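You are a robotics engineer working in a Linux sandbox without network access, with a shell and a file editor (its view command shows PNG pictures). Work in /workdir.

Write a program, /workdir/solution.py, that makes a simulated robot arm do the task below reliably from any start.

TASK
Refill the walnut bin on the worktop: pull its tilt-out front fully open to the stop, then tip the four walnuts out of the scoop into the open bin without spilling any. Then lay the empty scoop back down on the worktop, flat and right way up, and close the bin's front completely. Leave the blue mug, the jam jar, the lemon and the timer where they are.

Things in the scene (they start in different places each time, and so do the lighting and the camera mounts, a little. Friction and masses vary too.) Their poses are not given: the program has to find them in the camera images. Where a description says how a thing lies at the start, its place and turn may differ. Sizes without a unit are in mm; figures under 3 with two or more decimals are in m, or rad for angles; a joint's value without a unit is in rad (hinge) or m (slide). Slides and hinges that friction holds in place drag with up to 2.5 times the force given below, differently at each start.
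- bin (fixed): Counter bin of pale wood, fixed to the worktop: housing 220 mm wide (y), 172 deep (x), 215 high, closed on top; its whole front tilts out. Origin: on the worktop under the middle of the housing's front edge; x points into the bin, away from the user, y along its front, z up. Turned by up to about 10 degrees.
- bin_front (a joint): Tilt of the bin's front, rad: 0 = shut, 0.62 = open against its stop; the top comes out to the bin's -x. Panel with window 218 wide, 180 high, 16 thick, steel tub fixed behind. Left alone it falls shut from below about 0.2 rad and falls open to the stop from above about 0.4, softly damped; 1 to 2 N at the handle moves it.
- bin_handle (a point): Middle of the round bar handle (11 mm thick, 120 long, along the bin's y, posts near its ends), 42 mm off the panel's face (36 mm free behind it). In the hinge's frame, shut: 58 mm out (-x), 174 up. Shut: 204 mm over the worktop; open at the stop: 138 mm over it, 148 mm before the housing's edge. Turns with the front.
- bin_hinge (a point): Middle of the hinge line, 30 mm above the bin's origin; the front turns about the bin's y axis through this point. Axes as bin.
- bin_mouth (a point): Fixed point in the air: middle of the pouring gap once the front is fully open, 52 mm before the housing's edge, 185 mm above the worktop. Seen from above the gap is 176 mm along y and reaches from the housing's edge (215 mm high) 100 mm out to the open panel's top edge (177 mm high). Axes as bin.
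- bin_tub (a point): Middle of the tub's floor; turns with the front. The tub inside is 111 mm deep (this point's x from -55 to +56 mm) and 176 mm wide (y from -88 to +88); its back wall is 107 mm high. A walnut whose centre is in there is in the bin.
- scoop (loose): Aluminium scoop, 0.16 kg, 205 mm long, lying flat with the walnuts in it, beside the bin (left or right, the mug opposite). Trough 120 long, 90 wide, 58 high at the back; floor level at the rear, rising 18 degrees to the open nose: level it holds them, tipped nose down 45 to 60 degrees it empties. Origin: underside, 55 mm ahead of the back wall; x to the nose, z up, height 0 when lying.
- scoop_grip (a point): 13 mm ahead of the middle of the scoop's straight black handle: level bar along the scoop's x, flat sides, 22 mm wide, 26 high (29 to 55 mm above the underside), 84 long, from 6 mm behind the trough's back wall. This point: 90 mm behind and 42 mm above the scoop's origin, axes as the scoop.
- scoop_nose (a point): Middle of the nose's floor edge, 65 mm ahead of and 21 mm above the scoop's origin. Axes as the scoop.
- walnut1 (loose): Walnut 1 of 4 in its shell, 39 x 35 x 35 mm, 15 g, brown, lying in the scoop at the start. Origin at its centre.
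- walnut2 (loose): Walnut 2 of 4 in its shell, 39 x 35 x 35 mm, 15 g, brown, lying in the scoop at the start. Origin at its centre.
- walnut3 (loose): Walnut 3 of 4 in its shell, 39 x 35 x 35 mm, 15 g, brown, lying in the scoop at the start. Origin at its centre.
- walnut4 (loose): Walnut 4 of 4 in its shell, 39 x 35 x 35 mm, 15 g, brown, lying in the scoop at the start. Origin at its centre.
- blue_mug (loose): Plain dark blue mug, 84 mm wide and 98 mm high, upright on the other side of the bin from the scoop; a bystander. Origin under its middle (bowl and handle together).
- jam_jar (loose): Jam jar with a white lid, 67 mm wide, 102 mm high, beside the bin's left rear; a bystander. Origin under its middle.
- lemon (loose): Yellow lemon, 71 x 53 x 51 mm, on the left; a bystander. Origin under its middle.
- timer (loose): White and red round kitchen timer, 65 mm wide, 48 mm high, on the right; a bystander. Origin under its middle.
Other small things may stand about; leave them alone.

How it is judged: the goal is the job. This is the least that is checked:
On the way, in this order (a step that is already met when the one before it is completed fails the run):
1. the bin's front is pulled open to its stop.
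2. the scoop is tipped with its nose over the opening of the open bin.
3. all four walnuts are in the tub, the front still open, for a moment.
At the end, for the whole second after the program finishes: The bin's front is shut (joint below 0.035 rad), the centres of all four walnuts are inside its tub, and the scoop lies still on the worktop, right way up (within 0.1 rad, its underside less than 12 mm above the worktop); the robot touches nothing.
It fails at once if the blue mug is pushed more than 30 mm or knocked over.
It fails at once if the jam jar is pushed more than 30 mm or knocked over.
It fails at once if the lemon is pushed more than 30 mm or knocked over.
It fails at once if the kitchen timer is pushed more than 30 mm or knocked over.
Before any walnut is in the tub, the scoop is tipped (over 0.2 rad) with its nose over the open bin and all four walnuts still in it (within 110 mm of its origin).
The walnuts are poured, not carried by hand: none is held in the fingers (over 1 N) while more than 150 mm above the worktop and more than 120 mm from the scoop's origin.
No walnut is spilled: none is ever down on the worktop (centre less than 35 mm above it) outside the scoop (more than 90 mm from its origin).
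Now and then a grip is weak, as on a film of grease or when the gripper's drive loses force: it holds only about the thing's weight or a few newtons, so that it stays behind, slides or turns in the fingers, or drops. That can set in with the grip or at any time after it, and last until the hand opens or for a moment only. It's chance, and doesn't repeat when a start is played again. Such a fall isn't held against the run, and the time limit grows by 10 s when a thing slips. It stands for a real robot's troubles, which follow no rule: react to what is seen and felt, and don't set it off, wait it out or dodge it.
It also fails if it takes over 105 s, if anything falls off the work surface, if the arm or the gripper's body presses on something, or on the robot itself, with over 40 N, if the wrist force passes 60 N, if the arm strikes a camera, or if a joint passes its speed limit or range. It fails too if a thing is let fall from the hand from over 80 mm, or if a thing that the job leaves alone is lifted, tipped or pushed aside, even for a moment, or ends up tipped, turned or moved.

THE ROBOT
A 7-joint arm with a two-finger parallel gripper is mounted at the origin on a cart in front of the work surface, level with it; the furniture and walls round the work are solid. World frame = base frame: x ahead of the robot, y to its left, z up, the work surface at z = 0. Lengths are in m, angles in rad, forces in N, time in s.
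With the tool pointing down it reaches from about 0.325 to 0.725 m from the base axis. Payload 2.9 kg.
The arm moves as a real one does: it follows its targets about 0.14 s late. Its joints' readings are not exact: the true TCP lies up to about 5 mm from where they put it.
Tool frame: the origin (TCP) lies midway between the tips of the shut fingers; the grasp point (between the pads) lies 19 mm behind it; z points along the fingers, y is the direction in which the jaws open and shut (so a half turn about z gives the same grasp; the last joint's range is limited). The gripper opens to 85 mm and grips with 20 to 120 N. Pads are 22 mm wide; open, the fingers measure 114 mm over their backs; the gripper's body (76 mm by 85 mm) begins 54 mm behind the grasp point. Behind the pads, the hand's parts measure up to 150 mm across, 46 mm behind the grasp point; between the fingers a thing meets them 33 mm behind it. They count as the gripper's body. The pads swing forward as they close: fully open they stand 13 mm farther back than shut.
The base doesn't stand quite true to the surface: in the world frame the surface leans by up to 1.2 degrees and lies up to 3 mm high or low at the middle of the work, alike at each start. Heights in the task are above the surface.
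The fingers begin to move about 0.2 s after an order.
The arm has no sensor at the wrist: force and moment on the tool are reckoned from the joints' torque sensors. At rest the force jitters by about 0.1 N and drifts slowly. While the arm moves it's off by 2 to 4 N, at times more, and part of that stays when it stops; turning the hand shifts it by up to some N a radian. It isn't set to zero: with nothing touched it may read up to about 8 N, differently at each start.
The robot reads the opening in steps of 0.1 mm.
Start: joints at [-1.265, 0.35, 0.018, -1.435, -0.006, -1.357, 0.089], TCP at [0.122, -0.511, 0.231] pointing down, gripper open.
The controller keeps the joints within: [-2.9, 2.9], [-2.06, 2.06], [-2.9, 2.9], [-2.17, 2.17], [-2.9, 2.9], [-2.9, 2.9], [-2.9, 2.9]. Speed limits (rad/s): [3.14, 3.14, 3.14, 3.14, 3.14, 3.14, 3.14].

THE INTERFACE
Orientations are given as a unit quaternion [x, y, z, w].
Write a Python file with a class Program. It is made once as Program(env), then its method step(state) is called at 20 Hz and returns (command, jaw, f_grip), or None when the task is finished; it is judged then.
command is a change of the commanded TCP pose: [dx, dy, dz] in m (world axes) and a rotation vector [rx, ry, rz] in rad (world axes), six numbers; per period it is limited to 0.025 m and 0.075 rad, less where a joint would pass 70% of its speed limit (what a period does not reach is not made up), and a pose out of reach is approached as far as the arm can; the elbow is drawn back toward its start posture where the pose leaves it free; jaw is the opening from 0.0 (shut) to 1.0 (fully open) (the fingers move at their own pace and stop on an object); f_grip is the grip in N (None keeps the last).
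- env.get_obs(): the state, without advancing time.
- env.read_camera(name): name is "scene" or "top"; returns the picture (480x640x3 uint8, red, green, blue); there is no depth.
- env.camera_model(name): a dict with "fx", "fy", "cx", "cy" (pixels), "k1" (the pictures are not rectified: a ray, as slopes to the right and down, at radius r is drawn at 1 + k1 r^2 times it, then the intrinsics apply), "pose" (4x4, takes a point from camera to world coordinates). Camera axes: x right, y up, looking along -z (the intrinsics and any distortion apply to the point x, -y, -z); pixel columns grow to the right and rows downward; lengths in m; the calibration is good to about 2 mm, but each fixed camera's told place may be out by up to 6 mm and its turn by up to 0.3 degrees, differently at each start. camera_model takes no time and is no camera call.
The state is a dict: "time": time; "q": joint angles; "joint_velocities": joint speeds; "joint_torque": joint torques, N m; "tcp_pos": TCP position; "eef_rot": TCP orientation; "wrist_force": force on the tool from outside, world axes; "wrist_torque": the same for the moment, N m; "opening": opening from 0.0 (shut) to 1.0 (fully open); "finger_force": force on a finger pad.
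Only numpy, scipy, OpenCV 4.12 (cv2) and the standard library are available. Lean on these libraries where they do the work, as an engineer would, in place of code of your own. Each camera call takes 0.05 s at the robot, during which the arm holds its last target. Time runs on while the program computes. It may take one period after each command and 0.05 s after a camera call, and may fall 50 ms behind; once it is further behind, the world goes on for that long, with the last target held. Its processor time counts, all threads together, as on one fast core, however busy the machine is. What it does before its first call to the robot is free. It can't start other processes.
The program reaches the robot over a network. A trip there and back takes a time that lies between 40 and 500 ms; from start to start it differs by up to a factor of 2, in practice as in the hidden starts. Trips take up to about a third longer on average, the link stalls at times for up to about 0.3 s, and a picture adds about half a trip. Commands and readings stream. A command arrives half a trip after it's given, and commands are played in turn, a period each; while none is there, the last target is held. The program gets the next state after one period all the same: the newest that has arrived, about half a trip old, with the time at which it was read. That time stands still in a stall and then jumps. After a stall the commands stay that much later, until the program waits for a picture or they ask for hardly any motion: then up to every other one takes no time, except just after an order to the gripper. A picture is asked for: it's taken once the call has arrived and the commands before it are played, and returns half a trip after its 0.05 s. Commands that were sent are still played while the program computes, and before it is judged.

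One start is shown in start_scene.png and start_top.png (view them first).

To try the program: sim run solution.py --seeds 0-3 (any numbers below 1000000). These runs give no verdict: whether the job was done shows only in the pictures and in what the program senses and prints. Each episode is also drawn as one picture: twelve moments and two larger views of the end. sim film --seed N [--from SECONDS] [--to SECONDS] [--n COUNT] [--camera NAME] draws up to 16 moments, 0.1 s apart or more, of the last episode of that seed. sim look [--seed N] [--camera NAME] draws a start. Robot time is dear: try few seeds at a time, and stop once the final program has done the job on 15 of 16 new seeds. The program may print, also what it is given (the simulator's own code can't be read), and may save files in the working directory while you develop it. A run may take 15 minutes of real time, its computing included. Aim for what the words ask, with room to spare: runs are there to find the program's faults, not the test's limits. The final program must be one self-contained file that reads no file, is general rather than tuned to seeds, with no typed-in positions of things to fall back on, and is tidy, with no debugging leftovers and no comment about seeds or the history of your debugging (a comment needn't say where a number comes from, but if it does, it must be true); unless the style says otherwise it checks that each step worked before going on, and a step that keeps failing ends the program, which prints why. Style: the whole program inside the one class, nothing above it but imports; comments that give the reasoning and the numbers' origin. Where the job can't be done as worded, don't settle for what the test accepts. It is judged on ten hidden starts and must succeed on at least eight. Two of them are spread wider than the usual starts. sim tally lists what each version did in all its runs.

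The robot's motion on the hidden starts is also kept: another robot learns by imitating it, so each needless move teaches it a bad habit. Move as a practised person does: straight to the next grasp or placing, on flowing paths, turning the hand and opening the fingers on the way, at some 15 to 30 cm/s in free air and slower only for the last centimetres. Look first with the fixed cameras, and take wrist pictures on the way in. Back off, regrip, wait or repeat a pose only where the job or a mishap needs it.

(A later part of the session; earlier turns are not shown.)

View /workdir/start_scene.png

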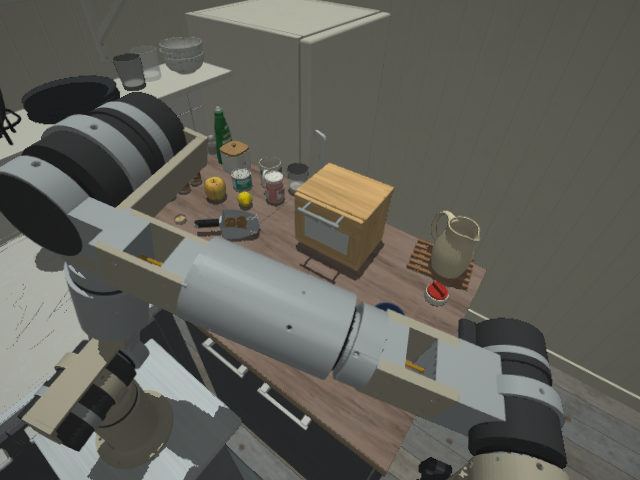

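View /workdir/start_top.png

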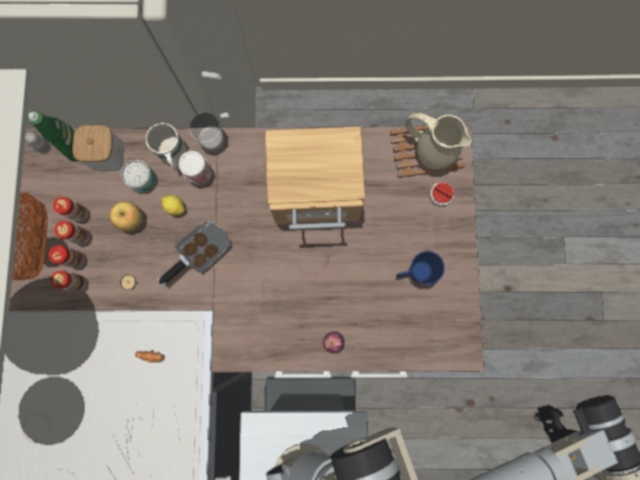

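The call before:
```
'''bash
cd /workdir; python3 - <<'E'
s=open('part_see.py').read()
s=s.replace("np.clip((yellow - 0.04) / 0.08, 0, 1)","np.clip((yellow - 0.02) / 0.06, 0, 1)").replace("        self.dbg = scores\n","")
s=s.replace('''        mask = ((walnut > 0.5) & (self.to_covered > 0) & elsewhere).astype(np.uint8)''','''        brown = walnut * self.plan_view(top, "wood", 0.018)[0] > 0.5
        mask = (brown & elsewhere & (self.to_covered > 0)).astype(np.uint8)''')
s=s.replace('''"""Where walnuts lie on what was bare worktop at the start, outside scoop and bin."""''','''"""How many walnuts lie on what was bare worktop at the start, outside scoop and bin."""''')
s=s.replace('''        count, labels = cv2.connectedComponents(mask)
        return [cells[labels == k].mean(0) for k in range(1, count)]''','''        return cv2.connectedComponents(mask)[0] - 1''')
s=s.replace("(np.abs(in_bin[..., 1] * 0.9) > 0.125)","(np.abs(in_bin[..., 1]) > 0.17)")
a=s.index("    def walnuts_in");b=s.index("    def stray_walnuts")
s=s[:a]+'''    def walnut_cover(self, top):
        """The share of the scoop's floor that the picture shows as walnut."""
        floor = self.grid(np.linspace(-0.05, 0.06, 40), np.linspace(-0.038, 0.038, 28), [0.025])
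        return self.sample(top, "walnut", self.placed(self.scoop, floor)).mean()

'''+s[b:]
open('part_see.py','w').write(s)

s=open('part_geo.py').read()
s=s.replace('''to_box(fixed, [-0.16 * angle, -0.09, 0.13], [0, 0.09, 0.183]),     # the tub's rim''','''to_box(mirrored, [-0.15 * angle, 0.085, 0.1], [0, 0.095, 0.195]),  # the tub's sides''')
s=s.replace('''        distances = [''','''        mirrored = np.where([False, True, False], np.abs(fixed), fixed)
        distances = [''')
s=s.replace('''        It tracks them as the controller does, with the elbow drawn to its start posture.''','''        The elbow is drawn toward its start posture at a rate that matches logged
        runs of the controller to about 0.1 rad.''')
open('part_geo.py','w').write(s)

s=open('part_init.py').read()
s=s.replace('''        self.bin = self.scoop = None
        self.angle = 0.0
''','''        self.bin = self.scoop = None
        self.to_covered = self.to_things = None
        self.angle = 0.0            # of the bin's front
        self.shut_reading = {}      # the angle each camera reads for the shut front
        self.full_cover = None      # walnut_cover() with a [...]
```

```text

0.78 nuts 1.3 ang -0.008 0.00 -0.008 0.00 t 0.06 0.07
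0.98 nuts 3.5 ang 0.006 0.00 0.006 0.00 t 0.08 0.08
! 0 [ 0.57 -0.03  0.13] [0.52 0.29 0.14] T 21.2 q4 -2.08(open_front) -1.04 q6 -2.17 -0.63 q7 1.52 rate 1.00 rot 0.059 cl 20(follow) near -14   
! 1 [ 0.63 -0.01 -0.16] [ 0.53  0.28 -0.26] T 20.3 q4 -2.07(open_front) -0.78 q6 -2.19 -0.51 q7 2.09 rate 1.24 rot 0.059 cl 27(take_scoop) near -15   
! 2 [0.58 0.06 0.03] [0.51 0.24 1.08] T 30.0 q4 -2.08(shut_front) -1.18 q6 -2.05 -0.60 q7 2.66 rate 1.46 rot 0.060 cl 19(shift_scoop) near -14 SHIFT  
! 3 [ 0.66 -0.04 -0.07] [ 0.41 -0.39  3.03] T 23.1 q4 -2.11(follow) -0.81 q6 -1.77 -0.43 q7 1.87 rate 1.82 rot 0.059 cl 32(follow) near -16   
! 4 [ 0.54  0.03 -0.04] [ 0.5  -0.26 -0.27] T 20.8 q4 -2.10(open_front) -1.17 q6 -2.25 -0.60 q7 1.88 rate 1.83 rot 0.059 cl 22(follow) near -15   
! 5 [ 0.61  0.1  -0.14] [ 0.55  0.32 -0.03] T 20.1 q4 -2.10(open_front) -0.86 q6 -2.15 -0.55 q7 2.45 rate 1.27 rot 0.059 cl 18(follow) near -15   
! 6 [ 0.58  0.06 -0.08] [0.54 0.32 0.45] T 21.3 q4 -2.12(open_front) -0.95 q6 -2.19 -0.60 q7 2.12 rate 1.17 rot 0.059 cl 20(take_scoop) near -14   
! 7 [0.58 0.08 0.09] [ 0.53 -0.28  1.4 ] T 22.8 q4 -2.13(follow) -0.80 q6 -1.87 -0.59 q7 2.35 rate 1.23 rot 0.059 cl 24(follow) near -14   
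! 8 [ 0.59 -0.09 -0.12] [0.52 0.34 1.22] T 22.4 q4 -2.09(open_front) -1.07 q6 -2.03 -0.53 q7 2.65 rate 1.43 rot 0.059 cl 21(follow) near -14   
! 9 [0.61 0.03 0.09] [ 0.53 -0.37 -1.64] T 23.0 q4 -2.09(open_front) -0.86 q6 -2.23 -0.56 q7 1.71 rate 1.33 rot 0.060 cl 30(take_scoop) near -15   
! 10 [ 0.59 -0.03 -0.11] [ 0.55  0.34 -0.06] T 21.1 q4 -2.10(open_front) -0.92 q6 -2.18 -0.58 q7 1.87 rate 1.25 rot 0.059 cl 19(follow) near -14   
! 11 [ 0.51  0.08 -0.15] [ 0.4  -0.27 -2.78] T 24.9 q4 -2.12(open_front) -1.18 q6 -1.97 -0.75 q7 2.25 rate 1.87 rot 0.059 cl 26(take_scoop) near -15   
! 12 [ 0.63 -0.02  0.11] [ 0.51 -0.27 -2.69] T 23.2 q4 -2.06(follow) -0.50 q6 -2.02 -0.53 q7 2.10 rate 1.69 rot 0.062 cl 20(take_scoop) near -15   
! 13 [ 0.63 -0.07 -0.08] [ 0.6   0.24 -1.43] T 22.2 q4 -2.06(open_front) -0.72 q6 -1.92 -0.51 q7 2.32 rate 1.87 rot 0.059 cl 28(follow) near -15   
! 14 [ 0.64  0.11 -0.15] [ 0.58 -0.27  2.59] T 23.7 q4 -2.14(follow) -0.62 q6 -1.91 -0.48 q7 2.43 rate 1.83 rot 0.059 cl 24(take_scoop) near -15   
! 15 [ 0.62  0.02 -0.06] [ 0.55  0.34 -0.5 ] T 21.1 q4 -2.11(open_front) -0.90 q6 -2.08 -0.54 q7 2.00 rate 1.44 rot 0.059 cl 21(take_scoop) near -15   
! 16 [ 0.59 -0.1  -0.03] [ 0.42 -0.36  0.87] T 21.2 q4 -2.12(follow) -1.14 q6 -2.02 -0.59 q7 2.65 rate 1.24 rot 0.059 cl 16(follow) near -14   
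! 17 [ 0.56 -0.05 -0.13] [ 0.46 -0.37  2.93] T 23.2 q4 -2.10(open_front) -0.63 q6 -1.82 -0.62 q7 2.04 rate 1.89 rot 0.060 cl 32(take_scoop) near -15   
! 18 [ 0.54  0.08 -0.13] [ 0.46 -0.33 -1.83] T 24.1 q4 -2.12(open_front) -1.18 q6 -2.01 -0.67 q7 2.21 rate 1.12 rot 0.060 cl 30(take_scoop) near -16   
! 19 [ 0.6  -0.03  0.01] [ 0.43 -0.33 -2.17] T 22.8 q4 -2.09(open_front) -1.06 q6 -1.89 -0.57 q7 2.18 rate 1.31 rot 0.059 cl 27(follow) near -14   
! 20 [ 0.54  0.06 -0.16] [ 0.57 -0.3   0.71] T 23.7 q4 -2.14(shut_front) -1.17 q6 -1.94 -0.68 q7 2.63 rate 1.23 rot 0.059 cl 20(follow) near -16   
! 21 [0.62 0.05 0.03] [ 0.48 -0.34  1.47] T 22.9 q4 -2.14(follow) -0.74 q6 -1.91 -0.52 q7 2.32 rate 1.27 rot 0.059 cl 25(take_scoop) near -15   
! 22 [ 0.66 -0.01 -0.16] [ 0.55  0.29 -2.58] T 22.3 q4 -2.06(follow) -0.66 q6 -1.68 -0.44 q7 2.04 rate 1.40 rot 0.059 cl 34(take_scoop) near -15   
! 23 [ 0.58 -0.02 -0.  ] [ 0.54  0.33 -3.05] T 23.1 q4 -2.09(open_front) -0.68 q6 -1.67 -0.59 q7 1.85 rate 1.37 rot 0.059 cl 21(take_scoop) near -14   
! 24 [ 0.54 -0.14 -0.07] [0.5  0.32 0.38] T 22.1 q4 -2.08(open_front) -1.07 q6 -2.17 -0.64 q7 1.49 rate 1.00 rot 0.060 cl 22(take_scoop) near -16   
! 25 [ 0.59 -0.02  0.06] [ 0.57 -0.3  -1.58] T 22.7 q4 -2.09(follow) -1.05 q6 -2.10 -0.60 q7 1.63 rate 0.98 rot 0.059 cl 34(take_scoop) near -13   
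! 26 [ 0.61  0.07 -0.09] [0.55 0.37 0.62] T 21.8 q4 -2.11(open_front) -0.86 q6 -2.14 -0.46 q7 2.23 rate 1.32 rot 0.059 cl 20(take_scoop) near -15   
! 27 [ 0.58 -0.06 -0.14] [ 0.56  0.29 -0.54] T 20.9 q4 -2.10(open_front) -1.12 q6 -1.85 -0.59 q7 1.96 rate 1.40 rot 0.059 cl 19(follow) near -15   
! 28 [ 0.6  -0.1  -0.08] [ 0.53  0.25 -1.22] T 21.9 q4 -2.08(open_front) -1.02 q6 -1.92 -0.56 q7 2.34 rate 1.86 rot 0.059 cl 19(follow) near -15   
! 29 [ 0.64 -0.    0.01] [ 0.42 -0.3  -1.76] T 21.2 q4 -2.07(follow) -0.83 q6 -2.14 -0.50 q7 2.04 rate 1.46 rot 0.059 cl 18(take_scoop) near -15   
! 30 [ 0.66  0.02 -0.03] [ 0.43  0.34 -2.91] T 22.1 q4 -2.06(follow) -0.58 q6 -2.02 -0.43 q7 1.88 rate 1.40 rot 0.061 cl 20(take_scoop) near -15   
! 31 [ 0.62 -0.01 -0.07] [ 0.52 -0.2  -0.54] T 20.2 q4 -2.09(open_front) -0.73 q6 -2.32 -0.52 q7 1.87 rate 1.70 rot 0.059 cl 21(pour) near -15   
! 32 [ 0.6  -0.08 -0.08] [ 0.48  0.27 -1.83] T 22.7 q4 -2.09(open_front) -0.76 q6 -1.94 -0.57 q7 2.07 rate 1.24 rot 0.061 cl 14(take_scoop) near -14   
! 33 [ 0.67 -0.04  0.06] [ 0.54 -0.22 -0.36] T 20.3 q4 -2.07(follow) -0.64 q6 -2.17 -0.42 q7 1.59 rate 1.44 rot 0.059 cl 25(take_scoop) near -15   
! 34 [0.64 0.08 0.13] [ 0.36 -0.36 -1.83] T 22.7 q4 -2.18(follow) -0.80 q6 -2.14 -0.48 q7 1.95 rate 1.38 rot 0.059 cl 26(follow) near -15   
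! 35 [ 0.59 -0.03 -0.03] [ 0.46  0.31 -0.57] T 21.4 q4 -2.09(open_front) -0.90 q6 -2.21 -0.58 q7 1.97 rate 1.48 rot 0.059 cl 24(take_scoop) near -14   
! 36 [ 0.62 -0.06  0.04] [0.56 0.33 1.58] T 23.0 q4 -2.07(follow) -0.98 q6 -2.04 -0.55 q7 2.55 rate 1.57 rot 0.060 cl 23(take_scoop) near -15   
! 37 [0.53 0.04 0.03] [ 0.46 -0.27  0.89] T 22.2 q4 -2.13(follow) -1.39 q6 -1.83 -0.70 q7 2.41 rate 1.30 rot 0.059 cl 25(follow) near -15   
! 38 [ 0.6   0.05 -0.05] [ 0.37 -0.39  2.8 ] T 23.4 q4 -2.11(follow) -0.76 q6 -1.92 -0.58 q7 2.05 rate 1.85 rot 0.059 cl 29(follow) near -16   
! 39 [ 0.66 -0.03 -0.17] [ 0.47 -0.4  -2.84] T 25.2 q4 -2.10(follow) -0.34 q6 -2.12 -0.44 q7 2.30 rate 1.92 rot 0.060 cl 23(take_scoop) near -16   
! 40 [0.61 0.   0.09] [ 0.44 -0.32  2.3 ] T 22.0 q4 -2.11(follow) -0.63 q6 -1.93 -0.57 q7 2.19 rate 1.46 rot 0.059 cl 29(follow) near -15   
! 41 [ 0.54 -0.02  0.03] [0.39 0.36 0.36] T 21.6 q4 -2.09(open_front) -1.21 q6 -2.13 -0.65 q7 1.67 rate 0.88 rot 0.060 cl 20(take_scoop) near -15   
! 42 [0.66 0.05 0.12] [ 0.56  0.37 -1.  ] T 22.5 q4 -2.05(follow) -0.79 q6 -1.97 -0.44 q7 2.15 rate 1.95 rot 0.059 cl 36(follow) near -15   
! 43 [ 0.65 -0.13  0.15] [ 0.59  0.29 -0.49] T 23.2 q4 -2.06(follow) -0.70 q6 -2.14 -0.56 q7 1.87 rate 1.81 rot 0.059 cl 33(follow) near -15   
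! 44 [0.61 0.1  0.1 ] [ 0.59 -0.22  1.73] T 22.6 q4 -2.12(follow) -0.91 q6 -2.09 -0.54 q7 2.29 rate 0.99 rot 0.059 cl 27(take_scoop) near -15   
! 45 [ 0.67 -0.04  0.04] [ 0.6   0.27 -0.88] T 21.9 q4 -2.03(shut_front) -0.74 q6 -2.02 -0.42 q7 2.03 rate 1.92 rot 0.059 cl 18(take_scoop) near -15   
! 46 [ 0.57 -0.1  -0.11] [ 0.58  0.26 -2.37] T 22.7 q4 -2.08(open_front) -0.70 q6 -1.71 -0.61 q7 1.88 rate 1.24 rot 0.060 cl 22(take_scoop) near -14   
! 47 [ 0.55 -0.02  0.08] [ 0.4  -0.32  0.71] T 21.5 q4 -2.10(follow) -1.24 q6 -2.09 -0.64 q7 1.94 rate 1.84 rot 0.059 cl 21(take_scoop) near -14   
! 48 [ 0.57 -0.06  0.  ] [ 0.59  0.23 -1.8 ] T 22.0 q4 -2.08(open_front) -0.68 q6 -1.75 -0.61 q7 2.50 rate 1.83 rot 0.059 cl 21(take_scoop) near -14   
! 49 [0.59 0.01 0.13] [0.53 0.3  2.71] T 24.0 q4 -2.08(open_front) -0.56 q6 -2.10 -0.60 q7 2.59 rate 1.50 rot 0.059 cl 31(take_scoop) near -14   
! 50 [ 0.69 -0.03 -0.12] [ 0.59 -0.29 -1.79] T 22.7 q4 -2.08(follow) -0.69 q6 -2.03 -0.41 q7 1.90 rate 0.96 rot 0.059 cl 21(take_scoop) near -15   
! 51 [ 0.57  0.1  -0.16] [ 0.53  0.36 -3.  ] T 23.2 q4 -2.13(open_front) -0.86 q6 -1.44 -0.64 q7 2.44 rate 1.50 rot 0.059 cl 33(take_scoop) near -14   
! 52 [0.66 0.03 0.12] [ 0.45 -0.23  2.21] T 20.9 q4 -2.11(follow) -0.70 q6 -2.02 -0.44 q7 1.68 rate 1.50 rot 0.059 cl 26(take_scoop) near -15   
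! 53 [0.54 0.09 0.01] [ 0.42 -0.34  2.01] T 23.9 q4 -2.13(shut_front) -0.40 q6 -2.11 -0.64 q7 2.50 rate 1.52 rot 0.059 cl 21(follow) near -16   
! 54 [ 0.62 -0.02 -0.08] [ 0.4  -0.36  1.3 ] T 22.1 q4 -2.14(follow) -0.96 q6 -1.90 -0.52 q7 2.30 rate 1.26 rot 0.059 cl 17(follow) near -15   
! 55 [ 0.59 -0.01  0.09] [ 0.54  0.34 -0.06] T 21.8 q4 -2.09(open_front) -0.93 q6 -2.23 -0.60 q7 1.61 rate 1.33 rot 0.059 cl 30(follow) near -14   
! 56 [ 0.59 -0.09 -0.06] [ 0.43 -0.31  1.03] T 21.0 q4 -2.12(follow) -1.12 q6 -2.03 -0.59 q7 2.69 rate 1.35 rot 0.059 cl 19(take_scoop) near -14   
! 57 [ 0.55  0.06 -0.11] [ 0.51 -0.34 -0.38] T 22.5 q4 -2.12(shut_front) -1.29 q6 -2.02 -0.47 q7 2.14 rate 1.83 rot 0.060 cl 24(take_scoop) near -15   
! 58 [ 0.54  0.   -0.03] [ 0.54 -0.27  0.26] T 22.3 q4 -2.10(follow) -1.41 q6 -1.83 -0.62 q7 1.79 rate 1.76 rot 0.059 cl 23(follow) near -16   
! 59 [ 0.61 -0.03  0.14] [0.42 0.29 0.81] T 22.6 q4 -2.07(open_front) -1.23 q6 -1.90 -0.58 q7 1.51 rate 1.14 rot 0.061 cl 19(follow) near -15   
! 60 [0.56 0.09 0.08] [ 0.54 -0.23  1.55] T 22.6 q4 -2.13(follow) -0.82 q6 -1.87 -0.62 q7 2.40 rate 1.23 rot 0.059 cl 23(take_scoop) near -15   
! 61 [ 0.55  0.07 -0.08] [ 0.55 -0.29  0.52] T 23.6 q4 -2.13(shut_front) -1.32 q6 -1.93 -0.64 q7 2.11 rate 1.80 rot 0.059 cl 21(follow) near -16   
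! 62 [ 0.53  0.06 -0.01] [0.5  0.27 2.71] T 22.8 q4 -2.11(open_front) -1.32 q6 -2.12 -0.66 q7 2.38 rate 0.91 rot 0.060 cl 11(take_scoop) near -16   
! 63 [ 0.6   0.08 -0.07] [ 0.44 -0.31  1.91] T 23.4 q4 -2.14(follow) -0.56 q6 -2.00 -0.56 q7 2.47 rate 1.69 rot 0.059 cl 26(follow) near -15   
! 64 [ 0.54 -0.06 -0.09] [ 0.44 -0.26  1.04] T 21.0 q4 -2.12(follow) -1.38 q6 -1.79 -0.64 q7 2.30 rate 1.24 rot 0.059 cl 28(take_scoop) near -16   
! 65 [ 0.66 -0.01  0.04] [ 0.38 -0.35  1.57] T 22.4 q4 -2.13(follow) -0.81 q6 -2.15 -0.45 q7 2.69 rate 1.41 rot 0.059 cl 27(follow) near -15   
! 66 [ 0.52 -0.15 -0.08] [0.49 0.32 2.9 ] T 24.6 q4 -2.08(open_front) -0.44 q6 -2.04 -0.67 q7 2.53 rate 1.58 rot 0.059 cl 19(take_scoop) near -16   
! 67 [0.62 0.04 0.01] [0.54 0.23 1.22] T 27.5 q4 -2.08(shut_front) -1.03 q6 -2.01 -0.53 q7 2.61 rate 1.43 rot 0.060 cl 22(shift_scoop) near -15 SHIFT  
! 68 [0.56 0.03 0.07] [ 0.46  0.21 -2.33] T 22.6 q4 -2.10(open_front) -0.56 q6 -2.11 -0.62 q7 1.73 rate 1.39 rot 0.060 cl 31(take_scoop) near -15  SWERVE 
! 69 [ 0.6  -0.06  0.12] [ 0.58  0.41 -0.83] T 24.1 q4 -2.07(open_front) -0.78 q6 -1.99 -0.61 q7 2.06 rate 1.54 rot 0.059 cl 25(follow) near -15   
! 70 [ 0.53 -0.03  0.02] [ 0.59 -0.34  1.25] T 23.2 q4 -2.12(follow) -0.40 q6 -1.89 -0.68 q7 2.32 rate 1.42 rot 0.059 cl 31(take_scoop) near -15   
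! 71 [ 0.61  0.06 -0.14] [0.58 0.28 1.34] T 28.4 q4 -2.11(shut_front) -0.96 q6 -2.06 -0.57 q7 2.55 rate 1.12 rot 0.060 cl 16(shift_scoop) near -15 SHIFT  
! 72 [0.64 0.09 0.13] [ 0.35 -0.3  -1.74] T 22.9 q4 -2.11(follow) -0.86 q6 -2.08 -0.47 q7 1.77 rate 0.83 rot 0.059 cl 31(follow) near -15   
! 73 [0.65 0.   0.05] [ 0.43 -0.31  0.23] T 22.2 q4 -2.15(follow) -0.87 q6 -2.14 -0.47 q7 1.75 rate 1.80 rot 0.059 cl 32(take_scoop) near -15   
! 74 [ 0.57 -0.03  0.05] [0.58 0.29 1.57] T 23.0 q4 -2.09(open_front) -1.08 q6 -2.19 -0.62 q7 2.61 rate 1.47 rot 0.059 cl 32(take_scoop) near -15   
! 75 [0.66 0.08 0.06] [ 0.5  -0.3   0.17] T 22.7 q4 -2.17(follow) -0.90 q6 -1.98 -0.43 q7 1.89 rate 1.79 rot 0.059 cl 29(take_scoop) near -15   
! 76 [ 0.6  -0.09 -0.06] [0.6  0.32 1.64] T 22.9 q4 -2.08(open_front) -1.02 q6 -2.04 -0.56 q7 2.62 rate 1.47 rot 0.059 cl 22(take_scoop) near -15   
! 77 [0.58 0.07 0.09] [0.42 0.35 2.48] T 22.2 q4 -2.10(open_front) -1.22 q6 -1.90 -0.60 q7 2.29 rate 1.11 rot 0.059 cl 20(take_scoop) near -14   
! 78 [ 0.62  0.05 -0.18] [0.52 0.28 2.63] T 22.2 q4 -2.09(shut_front) -1.21 q6 -1.84 -0.52 q7 2.34 rate 0.99 rot 0.059 cl 17(pour) near -15   
! 79 [ 0.53 -0.03  0.02] [0.48 0.25 1.52] T 22.0 q4 -2.09(open_front) -1.22 q6 -2.15 -0.67 q7 2.64 rate 1.38 rot 0.059 cl 20(follow) near -15   
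! 80 [0.6  0.07 0.04] [0.57 0.26 0.09] T 20.1 q4 -2.11(open_front) -0.84 q6 -2.29 -0.57 q7 1.94 rate 1.24 rot 0.059 cl 14(pour) near -14   
! 81 [0.62 0.01 0.14] [ 0.55  0.2  -2.71] T 23.0 q4 -2.08(open_front) -0.58 q6 -1.85 -0.56 q7 1.78 rate 1.43 rot 0.061 cl 35(take_scoop) near -15   
! 82 [ 0.53 -0.15 -0.07] [ 0.53  0.21 -1.51] T 22.4 q4 -2.07(open_front) -1.03 q6 -1.94 -0.66 q7 2.47 rate 1.85 rot 0.059 cl 20(follow) near -15   
! 83 [0.64 0.04 0.09] [ 0.44 -0.33  1.33] T 22.2 q4 -2.14(follow) -0.98 q6 -1.88 -0.49 q7 2.22 rate 1.20 rot 0.060 cl 23(follow) near -15   
! 84 [ 0.61 -0.04 -0.02] [ 0.54  0.27 -1.85] T 22.4 q4 -2.09(open_front) -0.81 q6 -2.04 -0.56 q7 2.63 rate 1.90 rot 0.059 cl 26(take_scoop) near -15   
! 85 [ 0.63 -0.03 -0.08] [ 0.54  0.34 -0.25] T 21.0 q4 -2.08(open_front) -0.95 q6 -1.95 -0.52 q7 1.81 rate 1.11 rot 0.059 cl 24(follow) near -15   
! 86 [ 0.56  0.09 -0.02] [ 0.56 -0.29 -1.33] T 23.4 q4 -2.12(open_front) -1.07 q6 -2.07 -0.63 q7 2.09 rate 1.10 rot 0.059 cl 33(take_scoop) near -14   
! 87 [ 0.64 -0.07  0.03] [0.45 0.27 2.71] T 23.2 q4 -2.06(follow) -0.87 q6 -2.08 -0.50 q7 2.53 rate 1.22 rot 0.061 cl 28(take_scoop) near -15   
! 88 [ 0.6   0.03 -0.16] [ 0.55  0.28 -2.32] T 22.0 q4 -2.12(open_front) -0.53 q6 -1.86 -0.58 q7 2.23 rate 1.46 rot 0.060 cl 25(follow) near -15   
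! 89 [ 0.58 -0.01 -0.06] [ 0.51 -0.25 -1.22] T 22.6 q4 -2.10(follow) -1.17 q6 -2.05 -0.60 q7 1.82 rate 1.68 rot 0.059 cl 24(pour) near -14  SWERVE 
! 90 [ 0.54  0.09 -0.09] [ 0.52 -0.2   2.12] T 23.0 q4 -2.13(shut_front) -0.30 q6 -2.18 -0.66 q7 2.17 rate 1.71 rot 0.059 cl 31(take_scoop) near -15   
! 91 [ 0.64 -0.01 -0.02] [0.54 0.3  1.7 ] T 22.2 q4 -2.09(follow) -0.97 q6 -1.96 -0.48 q7 2.20 rate 1.33 rot 0.059 cl 22(take_scoop) near -15   
! 92 [ 0.65  0.04 -0.02] [ 0.37 -0.34 -1.48] T 22.5 q4 -2.12(follow) -0.90 q6 -1.99 -0.47 q7 1.93 rate 1.03 rot 0.060 cl 27(follow) near -15   
! 93 [ 0.55 -0.07 -0.17] [ 0.45 -0.29 -0.44] T 20.1 q4 -2.10(open_front) -1.11 q6 -2.25 -0.56 q7 1.80 rate 1.72 rot 0.060 cl 28(take_scoop) near -16   
! 94 [ 0.63  0.1  -0.06] [ 0.37 -0.28 -3.1 ] T 24.7 q4 -2.13(follow) -0.90 q6 -1.99 -0.50 q7 2.24 rate 1.88 rot 0.060 cl 32(follow) near -16   
! 95 [ 0.56 -0.02 -0.03] [ 0.48  0.32 -1.26] T 22.0 q4 -2.10(open_front) -1.03 q6 -1.85 -0.62 q7 2.45 rate 1.83 rot 0.059 cl 16(follow) near -16   
! 96 [ 0.56 -0.01  0.14] [ 0.56  0.25 -1.96] T 22.7 q4 -2.09(open_front) -0.88 q6 -1.78 -0.64 q7 2.63 rate 1.65 rot 0.059 cl 31(take_scoop) near -15   
! 97 [ 0.56  0.08 -0.05] [ 0.49 -0.22 -3.07] T 25.3 q4 -2.12(open_front) -0.37 q6 -2.19 -0.62 q7 2.12 rate 1.88 rot 0.059 cl 32(take_scoop) near -14   
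! 98 [ 0.54 -0.03  0.12] [ 0.59 -0.25  1.67] T 21.5 q4 -2.11(follow) -0.39 q6 -1.96 -0.65 q7 1.83 rate 1.62 rot 0.060 cl 30(take_scoop) near -16   
! 99 [ 0.59  0.07 -0.17] [ 0.44 -0.17  1.13] T 21.8 q4 -2.15(follow) -1.14 q6 -2.00 -0.61 q7 2.59 rate 1.28 rot 0.059 cl 26(follow) near -15   
! 100 [0.66 0.05 0.02] [0.5  0.34 3.  ] T 23.4 q4 -2.08(follow) -0.72 q6 -2.09 -0.43 q7 2.20 rate 1.34 rot 0.060 cl 26(take_scoop) near -15   
! 101 [ 0.54 -0.04 -0.04] [ 0.58  0.2  -0.95] T 21.5 q4 -2.09(open_front) -1.24 q6 -1.85 -0.64 q7 2.09 rate 1.63 rot 0.059 cl 32(take_scoop) near -16   
< truncated lines 106-214 >
...0.56] T 20.8 q4 -2.10(follow) -0.72 q6 -2.33 -0.40 q7 1.99 rate 1.74 rot 0.059 cl 20(follow) near -15   
! 211 [ 0.58 -0.05 -0.12] [0.52 0.42 2.7 ] T 23.7 q4 -2.10(open_front) -0.64 q6 -1.68 -0.59 q7 1.82 rate 1.42 rot 0.059 cl 25(take_scoop) near -14   
! 212 [ 0.61 -0.08 -0.01] [0.56 0.21 3.11] T 23.2 q4 -2.08(open_front) -0.52 q6 -1.88 -0.56 q7 1.78 rate 1.45 rot 0.060 cl 35(take_scoop) near -15   
! 213 [ 0.63  0.05 -0.04] [0.46 0.38 2.18] T 22.2 q4 -2.10(follow) -1.03 q6 -1.93 -0.51 q7 2.32 rate 1.17 rot 0.059 cl 24(follow) near -15   
! 214 [0.63 0.   0.08] [ 0.38 -0.37  0.51] T 23.0 q4 -2.13(follow) -0.96 q6 -2.10 -0.51 q7 2.00 rate 1.83 rot 0.059 cl 32(take_scoop) near -16   
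! 215 [ 0.61  0.1  -0.07] [ 0.44  0.24 -1.77] T 20.4 q4 -2.10(shut_front) -1.09 q6 -1.84 -0.54 q7 2.59 rate 1.51 rot 0.059 cl 20(follow) near -15  SWERVE 
! 216 [ 0.68  0.06 -0.06] [ 0.51 -0.41  0.31] T 23.5 q4 -2.14(follow) -0.75 q6 -2.07 -0.42 q7 2.03 rate 1.88 rot 0.059 cl 27(follow) near -15   
! 217 [0.67 0.05 0.09] [ 0.53 -0.4   1.09] T 23.4 q4 -2.15(follow) -0.64 q6 -1.95 -0.40 q7 2.20 rate 1.17 rot 0.059 cl 21(follow) near -15   
! 218 [0.7  0.02 0.12] [ 0.52  0.24 -1.83] T 22.2 q4 -1.96(shut_front) -0.56 q6 -1.99 -0.45 q7 1.63 rate 1.32 rot 0.063 cl 18(take_scoop) near -15   
! 219 [ 0.53  0.05 -0.1 ] [ 0.48 -0.19 -0.19] T 21.6 q4 -2.11(open_front) -1.33 q6 -2.20 -0.69 q7 2.04 rate 1.86 rot 0.060 cl 21(take_scoop) near -14   
! 220 [ 0.68 -0.11  0.16] [0.6  0.36 0.54] T 23.4 q4 -1.91(follow) -0.76 q6 -1.92 -0.51 q7 1.73 rate 1.11 rot 0.059 cl 17(take_scoop) near -15   
! 221 [ 0.59 -0.09  0.16] [ 0.53 -0.39 -1.26] T 21.6 q4 -2.07(follow) -0.94 q6 -2.19 -0.64 q7 1.35 rate 1.13 rot 0.059 cl 26(take_scoop) near -15   
! 222 [0.57 0.05 0.09] [ 0.58 -0.2   0.35] T 22.0 q4 -2.10(open_front) -1.20 q6 -2.03 -0.59 q7 1.75 rate 1.82 rot 0.059 cl 25(follow) near -14   
! 223 [ 0.68 -0.04  0.07] [ 0.43 -0.23 -0.65] T 21.1 q4 -2.05(follow) -0.87 q6 -2.01 -0.43 q7 1.58 rate 1.65 rot 0.060 cl 34(take_scoop) near -15   
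! 224 [ 0.6  -0.09  0.05] [ 0.38 -0.33 -1.53] T 20.5 q4 -2.08(follow) -0.89 q6 -2.20 -0.58 q7 1.49 rate 1.12 rot 0.059 cl 21(follow) near -15   
! 225 [ 0.62 -0.04  0.2 ] [ 0.41  0.4  -0.63] T 23.6 q4 -2.17(follow) -0.94 q6 -2.02 -0.59 q7 2.28 rate 1.78 rot 0.059 cl 22(take_scoop) near -15   
! 226 [0.53 0.   0.  ] [ 0.55  0.24 -2.83] T 22.9 q4 -2.10(open_front) -0.43 q6 -1.92 -0.67 q7 1.83 rate 1.51 rot 0.060 cl 31(take_scoop) near -15   
! 227 [ 0.59 -0.02 -0.13] [ 0.45 -0.26 -2.79] T 23.7 q4 -2.10(open_front) -0.99 q6 -1.85 -0.58 q7 1.96 rate 1.93 rot 0.059 cl 33(take_scoop) near -14   
! 228 [ 0.63 -0.03  0.  ] [ 0.43  0.26 -0.63] T 20.7 q4 -2.06(open_front) -0.88 q6 -2.14 -0.52 q7 1.68 rate 1.26 rot 0.059 cl 28(take_scoop) near -15   
! 229 [ 0.68  0.11 -0.2 ] [ 0.43 -0.27  1.23] T 23.9 q4 -2.08(follow) -0.65 q6 -2.20 -0.54 q7 2.61 rate 1.38 rot 0.059 cl 20(take_scoop) near -15   
! 230 [ 0.68 -0.07  0.16] [ 0.44 -0.2   1.53] T 20.0 q4 -2.03(follow) -0.88 q6 -1.79 -0.48 q7 1.92 rate 1.32 rot 0.060 cl 30(follow) near -15   
! 231 [ 0.61  0.1  -0.14] [ 0.46 -0.28  0.82] T 23.2 q4 -2.17(follow) -1.08 q6 -2.03 -0.57 q7 2.61 rate 1.17 rot 0.059 cl 23(take_scoop) near -15   
! 232 [0.61 0.04 0.02] [ 0.42  0.25 -0.96] T 21.2 q4 -2.10(open_front) -0.92 q6 -2.09 -0.55 q7 2.41 rate 1.81 rot 0.059 cl 26(take_scoop) near -15   
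! 233 [ 0.51  0.01 -0.16] [ 0.47 -0.36 -3.06] T 24.2 q4 -2.10(open_front) -0.49 q6 -1.99 -0.77 q7 2.13 rate 1.91 rot 0.059 cl 24(take_scoop) near -16   
! 234 [ 0.66 -0.03 -0.09] [0.43 0.36 2.24] T 21.7 q4 -2.09(follow) -0.74 q6 -2.19 -0.43 q7 2.73 rate 1.43 rot 0.060 cl 19(take_scoop) near -15   
! 235 [ 0.59 -0.15 -0.17] [ 0.38 -0.26  2.12] T 20.2 q4 -2.10(follow) -0.89 q6 -1.93 -0.56 q7 1.73 rate 1.76 rot 0.059 cl 30(take_scoop) near -14   
! 236 [ 0.61 -0.11  0.14] [ 0.42 -0.26 -1.77] T 24.2 q4 -2.05(follow) -0.80 q6 -2.24 -0.57 q7 2.02 rate 1.63 rot 0.060 cl 16(follow) near -15 SHIFT  
! 237 [ 0.54 -0.08  0.03] [ 0.62  0.18 -2.77] T 23.0 q4 -2.08(open_front) -0.53 q6 -1.80 -0.66 q7 1.97 rate 1.28 rot 0.059 cl 30(take_scoop) near -16   
! 238 [0.58 0.09 0.18] [0.51 0.34 0.94] T 22.5 q4 -2.10(open_front) -0.99 q6 -2.25 -0.59 q7 1.74 rate 1.20 rot 0.059 cl 20(take_scoop) near -14   
! 239 [ 0.49 -0.09  0.09] [ 0.46  0.24 -0.94] T 21.7 q4 -2.09(open_front) -1.40 q6 -1.72 -0.79 q7 2.35 rate 1.84 rot 0.059 cl 21(follow) near -16   
! 240 [ 0.63 -0.17 -0.1 ] [ 0.46 -0.2  -1.64] T 25.7 q4 -2.14(follow) -0.85 q6 -2.01 -0.49 q7 2.50 rate 1.88 rot 0.059 cl 15(follow) near -15 SHIFT  
! 241 [ 0.54 -0.06  0.1 ] [ 0.46  0.3  -2.69] T 22.8 q4 -2.08(open_front) -0.42 q6 -2.06 -0.67 q7 1.91 rate 1.48 rot 0.060 cl 19(take_scoop) near -16   
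! 242 [ 0.51  0.1  -0.03] [ 0.38  0.26 -0.82] T 26.2 q4 -2.31(shift_scoop) -1.26 q6 -1.94 -0.74 q7 2.46 rate 1.74 rot 0.059 cl 21(take_scoop) near -15 SHIFT  
! 243 [0.65 0.06 0.09] [ 0.36 -0.4   1.2 ] T 24.0 q4 -2.15(follow) -0.95 q6 -1.93 -0.45 q7 2.24 rate 1.19 rot 0.059 cl 31(take_scoop) near -15   
! 244 [0.52 0.04 0.05] [ 0.55 -0.27 -0.61] T 21.6 q4 -2.10(open_front) -1.25 q6 -2.20 -0.65 q7 1.78 rate 1.47 rot 0.059 cl 20(follow) near -15   
! 245 [ 0.58 -0.02 -0.15] [0.38 0.3  2.21] T 20.9 q4 -2.10(open_front) -1.24 q6 -1.87 -0.61 q7 2.36 rate 1.23 rot 0.061 cl 19(follow) near -15   
! 246 [ 0.54 -0.07  0.11] [0.54 0.23 2.14] T 23.0 q4 -2.08(open_front) -1.10 q6 -2.07 -0.67 q7 2.49 rate 1.37 rot 0.059 cl 31(take_scoop) near -15   
! 247 [0.65 0.06 0.04] [ 0.51 -0.26  0.08] T 21.5 q4 -2.10(follow) -0.88 q6 -2.09 -0.45 q7 1.87 rate 1.86 rot 0.059 cl 28(take_scoop) near -15   
! 248 [ 0.61 -0.03 -0.06] [ 0.41  0.3  -0.89] T 21.5 q4 -2.09(open_front) -1.00 q6 -1.94 -0.55 q7 2.27 rate 1.73 rot 0.059 cl 28(take_scoop) near -15   
! 249 [0.69 0.13 0.17] [ 0.36 -0.4  -3.05] T 24.4 q4 -2.03(follow) -0.65 q6 -2.06 -0.42 q7 2.14 rate 1.79 rot 0.059 cl 29(take_scoop) near -15   
! 250 [ 0.53  0.03 -0.17] [ 0.41 -0.38 -2.17] T 24.3 q4 -2.12(shut_front) -1.20 q6 -2.02 -0.68 q7 2.10 rate 1.13 rot 0.060 cl 32(take_scoop) near -16   
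! 251 [ 0.61  0.11 -0.11] [ 0.45 -0.24 -1.93] T 22.9 q4 -2.11(shut_front) -0.97 q6 -1.98 -0.56 q7 2.42 rate 1.19 rot 0.059 cl 26(take_scoop) near -15   
! 252 [ 0.61 -0.01  0.12] [ 0.5  -0.31  1.65] T 21.5 q4 -2.12(follow) -0.56 q6 -1.98 -0.57 q7 2.14 rate 1.45 rot 0.059 cl 19(take_scoop) near -15   
! 253 [ 0.54  0.03 -0.17] [ 0.54 -0.35  0.99] T 23.5 q4 -2.14(shut_front) -0.82 q6 -1.70 -0.65 q7 2.11 rate 1.25 rot 0.059 cl 25(follow) near -16   
! 254 [ 0.58 -0.01  0.1 ] [ 0.4  -0.29  2.46] T 21.0 q4 -2.10(follow) -0.69 q6 -2.06 -0.60 q7 1.73 rate 1.68 rot 0.059 cl 28(follow) near -14   
! 255 [ 0.66 -0.02  0.11] [ 0.51 -0.34 -2.28] T 23.0 q4 -2.04(follow) -0.81 q6 -2.01 -0.47 q7 2.07 rate 1.67 rot 0.063 cl 22(follow) near -15   
! 256 [0.64 0.14 0.2 ] [ 0.48 -0.26 -1.75] T 22.5 q4 -2.09(follow) -0.74 q6 -2.17 -0.45 q7 2.02 rate 1.40 rot 0.059 cl 20(take_scoop) near -15   
! 257 [ 0.59 -0.01 -0.18] [ 0.49 -0.23  1.81] T 21.4 q4 -2.12(shut_front) -0.73 q6 -1.94 -0.60 q7 2.06 rate 1.66 rot 0.059 cl 21(take_scoop) near -14   
! 258 [0.56 0.1  0.1 ] [0.38 0.39 0.63] T 21.2 q4 -2.11(open_front) -0.93 q6 -2.32 -0.61 q7 1.89 rate 1.17 rot 0.059 cl 21(take_scoop) near -15   
! 259 [ 0.63 -0.   -0.19] [ 0.5  -0.33  0.45] T 22.6 q4 -2.14(follow) -1.04 q6 -1.99 -0.52 q7 2.18 rate 1.89 rot 0.059 cl 17(follow) near -14   
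! 260 [0.69 0.04 0.08] [0.37 0.2  0.02] T 20.9 q4 -2.06(pour) -0.60 q6 -2.18 -0.41 q7 1.73 rate 1.32 rot 0.061 cl 37(take_scoop) near -15   
! 261 [0.56 0.01 0.15] [ 0.4   0.36 -1.03] T 22.6 q4 -2.09(open_front) -1.13 q6 -2.00 -0.63 q7 2.39 rate 1.69 rot 0.059 cl 19(follow) near -15   
! 262 [0.67 0.01 0.16] [ 0.56  0.19 -1.04] T 22.0 q4 -2.04(shut_front) -0.76 q6 -2.02 -0.45 q7 2.14 rate 1.83 rot 0.059 cl 28(follow) near -15   
! 263 [ 0.58  0.11 -0.06] [ 0.39 -0.24  0.46] T 22.6 q4 -2.14(follow) -1.19 q6 -1.97 -0.61 q7 2.57 rate 1.18 rot 0.060 cl 22(follow) near -14   
! 264 [ 0.57 -0.16  0.19] [ 0.36  0.26 -0.43] T 22.2 q4 -2.10(take_scoop) -1.07 q6 -2.11 -0.68 q7 1.29 rate 1.65 rot 0.059 cl 22(take_scoop) near -15   
! 265 [ 0.58 -0.09 -0.12] [ 0.56  0.27 -0.72] T 21.4 q4 -2.09(open_front) -1.09 q6 -1.89 -0.59 q7 2.05 rate 1.52 rot 0.059 cl 17(follow) near -14   
! 266 [ 0.53 -0.03  0.17] [ 0.42  0.26 -1.05] T 22.1 q4 -2.09(open_front) -1.23 q6 -1.93 -0.68 q7 2.46 rate 1.80 rot 0.059 cl 25(take_scoop) near -15   
! 267 [ 0.61 -0.05  0.13] [ 0.36 -0.36  0.31] T 22.0 q4 -2.11(follow) -1.07 q6 -2.02 -0.57 q7 1.96 rate 1.80 rot 0.059 cl 34(take_scoop) near -15   
! 268 [ 0.69 -0.01  0.17] [0.51 0.35 0.36] T 22.6 q4 -1.99(follow) -0.84 q6 -1.81 -0.47 q7 1.81 rate 1.05 rot 0.059 cl 24(follow) near -15   
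! 269 [ 0.61  0.08 -0.02] [ 0.6  -0.21 -1.71] T 23.2 q4 -2.12(open_front) -0.84 q6 -2.23 -0.56 q7 2.10 rate 1.17 rot 0.059 cl 23(take_scoop) near -15   
! 270 [ 0.57  0.09 -0.01] [0.42 0.22 1.56] T 25.8 q4 -2.10(shut_front) -1.13 q6 -2.11 -0.61 q7 2.38 rate 1.45 rot 0.059 cl 16(follow) near -14 SHIFT  
! 271 [0.65 0.09 0.04] [ 0.42  0.3  -1.18] T 20.8 q4 -2.08(follow) -0.84 q6 -1.92 -0.43 q7 2.40 rate 1.99 rot 0.059 cl 27(follow) near -15   
! 272 [ 0.58 -0.06  0.06] [ 0.54  0.41 -0.94] T 23.9 q4 -2.08(open_front) -0.81 q6 -1.95 -0.62 q7 2.18 rate 1.51 rot 0.059 cl 31(follow) near -14   
! 273 [0.58 0.11 0.14] [ 0.6   0.38 -0.6 ] T 21.9 q4 -2.11(open_front) -1.09 q6 -1.84 -0.58 q7 1.91 rate 1.32 rot 0.059 cl 22(take_scoop) near -14   
! 274 [ 0.64 -0.15  0.15] [ 0.5   0.21 -2.26] T 22.8 q4 -1.95(shut_front) -0.47 q6 -2.10 -0.58 q7 1.85 rate 1.47 rot 0.062 cl 28(take_scoop) near -15   
! 275 [ 0.68  0.08 -0.19] [ 0.36  0.37 -0.34] T 22.0 q4 -2.07(follow) -0.57 q6 -2.12 -0.47 q7 2.33 rate 1.25 rot 0.059 cl 35(take_scoop) near -15   
! 276 [0.69 0.01 0.16] [ 0.46 -0.36 -0.89] T 22.4 q4 -2.04(follow) -0.79 q6 -1.97 -0.44 q7 1.57 rate 1.11 rot 0.060 cl 33(take_scoop) near -15   
! 277 [ 0.6  -0.09 -0.02] [ 0.36 -0.32 -2.27] T 21.2 q4 -2.08(follow) -0.95 q6 -2.14 -0.58 q7 1.80 rate 1.17 rot 0.059 cl 15(take_scoop) near -14   
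! 278 [ 0.64 -0.13 -0.09] [0.51 0.42 1.51] T 23.2 q4 -2.06(follow) -0.82 q6 -2.10 -0.48 q7 2.54 rate 1.82 rot 0.059 cl 24(take_scoop) near -15   
! 279 [ 0.5   0.09 -0.16] [ 0.4  -0.26 -0.46] T 23.3 q4 -2.13(shut_front) -1.29 q6 -2.18 -0.77 q7 2.25 rate 1.87 rot 0.059 cl 24(follow) near -16   
! 280 [0.7  0.06 0.11] [ 0.56 -0.28 -1.06] T 21.6 q4 -2.04(follow) -0.61 q6 -2.03 -0.39 q7 1.71 rate 1.33 rot 0.059 cl 20(follow) near -15   
! 281 [ 0.58  0.11 -0.11] [ 0.48 -0.34  2.2 ] T 24.7 q4 -2.14(shut_front) -0.68 q6 -2.19 -0.62 q7 2.57 rate 1.63 rot 0.059 cl 25(take_scoop) near -15   
! 282 [ 0.6   0.08 -0.15] [ 0.57 -0.37 -2.02] T 24.7 q4 -2.13(open_front) -0.89 q6 -1.97 -0.59 q7 2.39 rate 1.21 rot 0.059 cl 22(take_scoop) near -15   
! 283 [ 0.65 -0.07 -0.02] [0.35 0.27 2.49] T 21.9 q4 -2.06(follow) -0.82 q6 -2.11 -0.47 q7 2.57 rate 1.28 rot 0.059 cl 23(take_scoop) near -15   
! 284 [ 0.62 -0.16  0.04] [0.6  0.32 0.99] T 24.0 q4 -2.00(shut_front) -0.77 q6 -2.20 -0.45 q7 1.36 rate 1.49 rot 0.059 cl 34(take_scoop) near -15   
! 285 [ 0.5  -0.1   0.18] [ 0.36  0.4  -1.58] T 24.8 q4 -2.08(open_front) -0.69 q6 -1.98 -0.78 q7 2.05 rate 1.28 rot 0.060 cl 21(take_scoop) near -15   
! 286 [ 0.58  0.07 -0.17] [ 0.43  0.39 -0.7 ] T 21.2 q4 -2.13(open_front) -1.02 q6 -2.05 -0.62 q7 2.36 rate 1.30 rot 0.059 cl 27(take_scoop) near -14   
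! 287 [ 0.67  0.05 -0.2 ] [ 0.54 -0.41 -0.51] T 23.0 q4 -2.11(follow) -0.68 q6 -2.23 -0.46 q7 2.31 rate 1.70 rot 0.059 cl 34(follow) near -15   
! 288 [ 0.64 -0.06  0.17] [ 0.59  0.21 -0.76] T 22.2 q4 -2.04(follow) -0.82 q6 -2.06 -0.52 q7 1.99 rate 1.77 rot 0.059 cl 27(follow) near -15   
! 289 [ 0.67 -0.14 -0.08] [ 0.4  -0.29 -2.23] T 21.3 q4 -2.05(follow) -1.00 q6 -1.75 -0.43 q7 1.81 rate 1.49 rot 0.060 cl 15(take_scoop) near -15   
! 290 [ 0.57 -0.11 -0.06] [ 0.39  0.31 -2.35] T 22.6 q4 -2.08(open_front) -0.81 q6 -2.01 -0.61 q7 2.17 rate 1.30 rot 0.061 cl 19(take_scoop) near -15   
! 291 [ 0.53 -0.02  0.1 ] [ 0.36 -0.19 -1.82] T 26.2 q4 -2.09(follow) -1.22 q6 -2.10 -0.69 q7 1.53 rate 0.95 rot 0.059 cl 29(take_scoop) near -15 SHIFT  
! 292 [ 0.67 -0.07  0.07] [ 0.4  -0.2   0.37] T 20.6 q4 -2.04(follow) -0.97 q6 -1.97 -0.45 q7 1.53 rate 1.68 rot 0.061 cl 36(take_scoop) near -15   
! 293 [ 0.64  0.09 -0.08] [ 0.41 -0.4  -2.13] T 24.5 q4 -2.13(follow) -0.84 q6 -2.05 -0.48 q7 2.26 rate 1.16 rot 0.059 cl 24(follow) near -15   
! 294 [ 0.63 -0.    0.06] [0.44 0.32 1.65] T 21.4 q4 -2.08(follow) -0.94 q6 -2.08 -0.53 q7 2.63 rate 1.36 rot 0.059 cl 21(take_scoop) near -15   
! 295 [ 0.52 -0.15  0.18] [ 0.59  0.26 -0.42] T 22.5 q4 -2.06(open_front) -1.25 q6 -1.84 -0.66 q7 1.92 rate 1.29 rot 0.059 cl 21(take_scoop) near -14   
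! 296 [ 0.63 -0.02 -0.09] [ 0.39 -0.27  1.7 ] T 20.9 q4 -2.13(follow) -1.06 q6 -1.92 -0.51 q7 2.31 rate 1.66 rot 0.059 cl 15(follow) near -15   
! 297 [0.6  0.11 0.13] [ 0.41 -0.21 -0.53] T 22.4 q4 -2.11(open_front) -1.10 q6 -2.19 -0.56 q7 1.91 rate 1.79 rot 0.059 cl 28(take_scoop) near -15   
! 298 [ 0.56  0.02 -0.17] [0.4  0.19 0.7 ] T 21.2 q4 -2.11(open_front) -1.22 q6 -2.25 -0.64 q7 2.12 rate 1.51 rot 0.060 cl 19(take_scoop) near -16   
! 299 [ 0.64 -0.05 -0.19] [ 0.54  0.3  -2.77] T 22.3 q4 -2.06(shut_front) -0.68 q6 -1.67 -0.48 q7 1.99 rate 1.49 rot 0.059 cl 35(take_scoop) near -15   
! 300 [ 0.63  0.   -0.05] [ 0.42  0.38 -0.14] T 21.6 q4 -2.07(open_front) -0.93 q6 -2.02 -0.51 q7 1.89 rate 0.97 rot 0.059 cl 31(take_scoop) near -15   
! 301 [ 0.5  -0.17  0.03] [0.43 0.31 3.06] T 23.6 q4 -2.07(open_front) -0.68 q6 -2.03 -0.73 q7 2.00 rate 1.32 rot 0.059 cl 23(follow) near -16   
! 302 [0.65 0.05 0.2 ] [0.5  0.24 1.29] T 22.9 q4 -2.04(shut_front) -1.00 q6 -1.98 -0.48 q7 2.55 rate 1.87 rot 0.059 cl 14(pour) near -15  SWERVE 
! 303 [ 0.54 -0.04  0.12] [ 0.42  0.21 -0.4 ] T 20.0 q4 -2.09(open_front) -1.16 q6 -2.22 -0.67 q7 1.48 rate 1.13 rot 0.059 cl 15(follow) near -15   
! 304 [ 0.61  0.11 -0.05] [ 0.52 -0.37 -2.16] T 24.8 q4 -2.11(shut_front) -0.95 q6 -2.01 -0.55 q7 2.30 rate 1.20 rot 0.059 cl 22(follow) near -15   
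! 305 [ 0.64  0.04 -0.02] [0.5  0.33 2.72] T 22.6 q4 -2.09(follow) -0.57 q6 -1.94 -0.48 q7 2.28 rate 1.65 rot 0.063 cl 23(take_scoop) near -15   
! 306 [ 0.49 -0.17  0.03] [ 0.41  0.41 -0.53] T 24.1 q4 -2.19(follow) -1.33 q6 -1.78 -0.74 q7 2.25 rate 1.53 rot 0.059 cl 19(follow) near -15   
! 307 [0.62 0.04 0.06] [ 0.59 -0.21  0.55] T 20.9 q4 -2.11(follow) -1.11 q6 -1.88 -0.52 q7 1.77 rate 1.82 rot 0.059 cl 22(take_scoop) near -15   
! 308 [0.63 0.   0.14] [ 0.49 -0.2   2.43] T 20.6 q4 -2.09(follow) -0.75 q6 -1.90 -0.51 q7 1.74 rate 1.52 rot 0.059 cl 28(take_scoop) near -15   
! 309 [ 0.55  0.14 -0.12] [ 0.43 -0.35  2.75] T 24.8 q4 -2.14(open_front) -0.58 q6 -1.97 -0.67 q7 2.49 rate 1.85 rot 0.059 cl 22(take_scoop) near -15   
310 310 22.527184466019417
```

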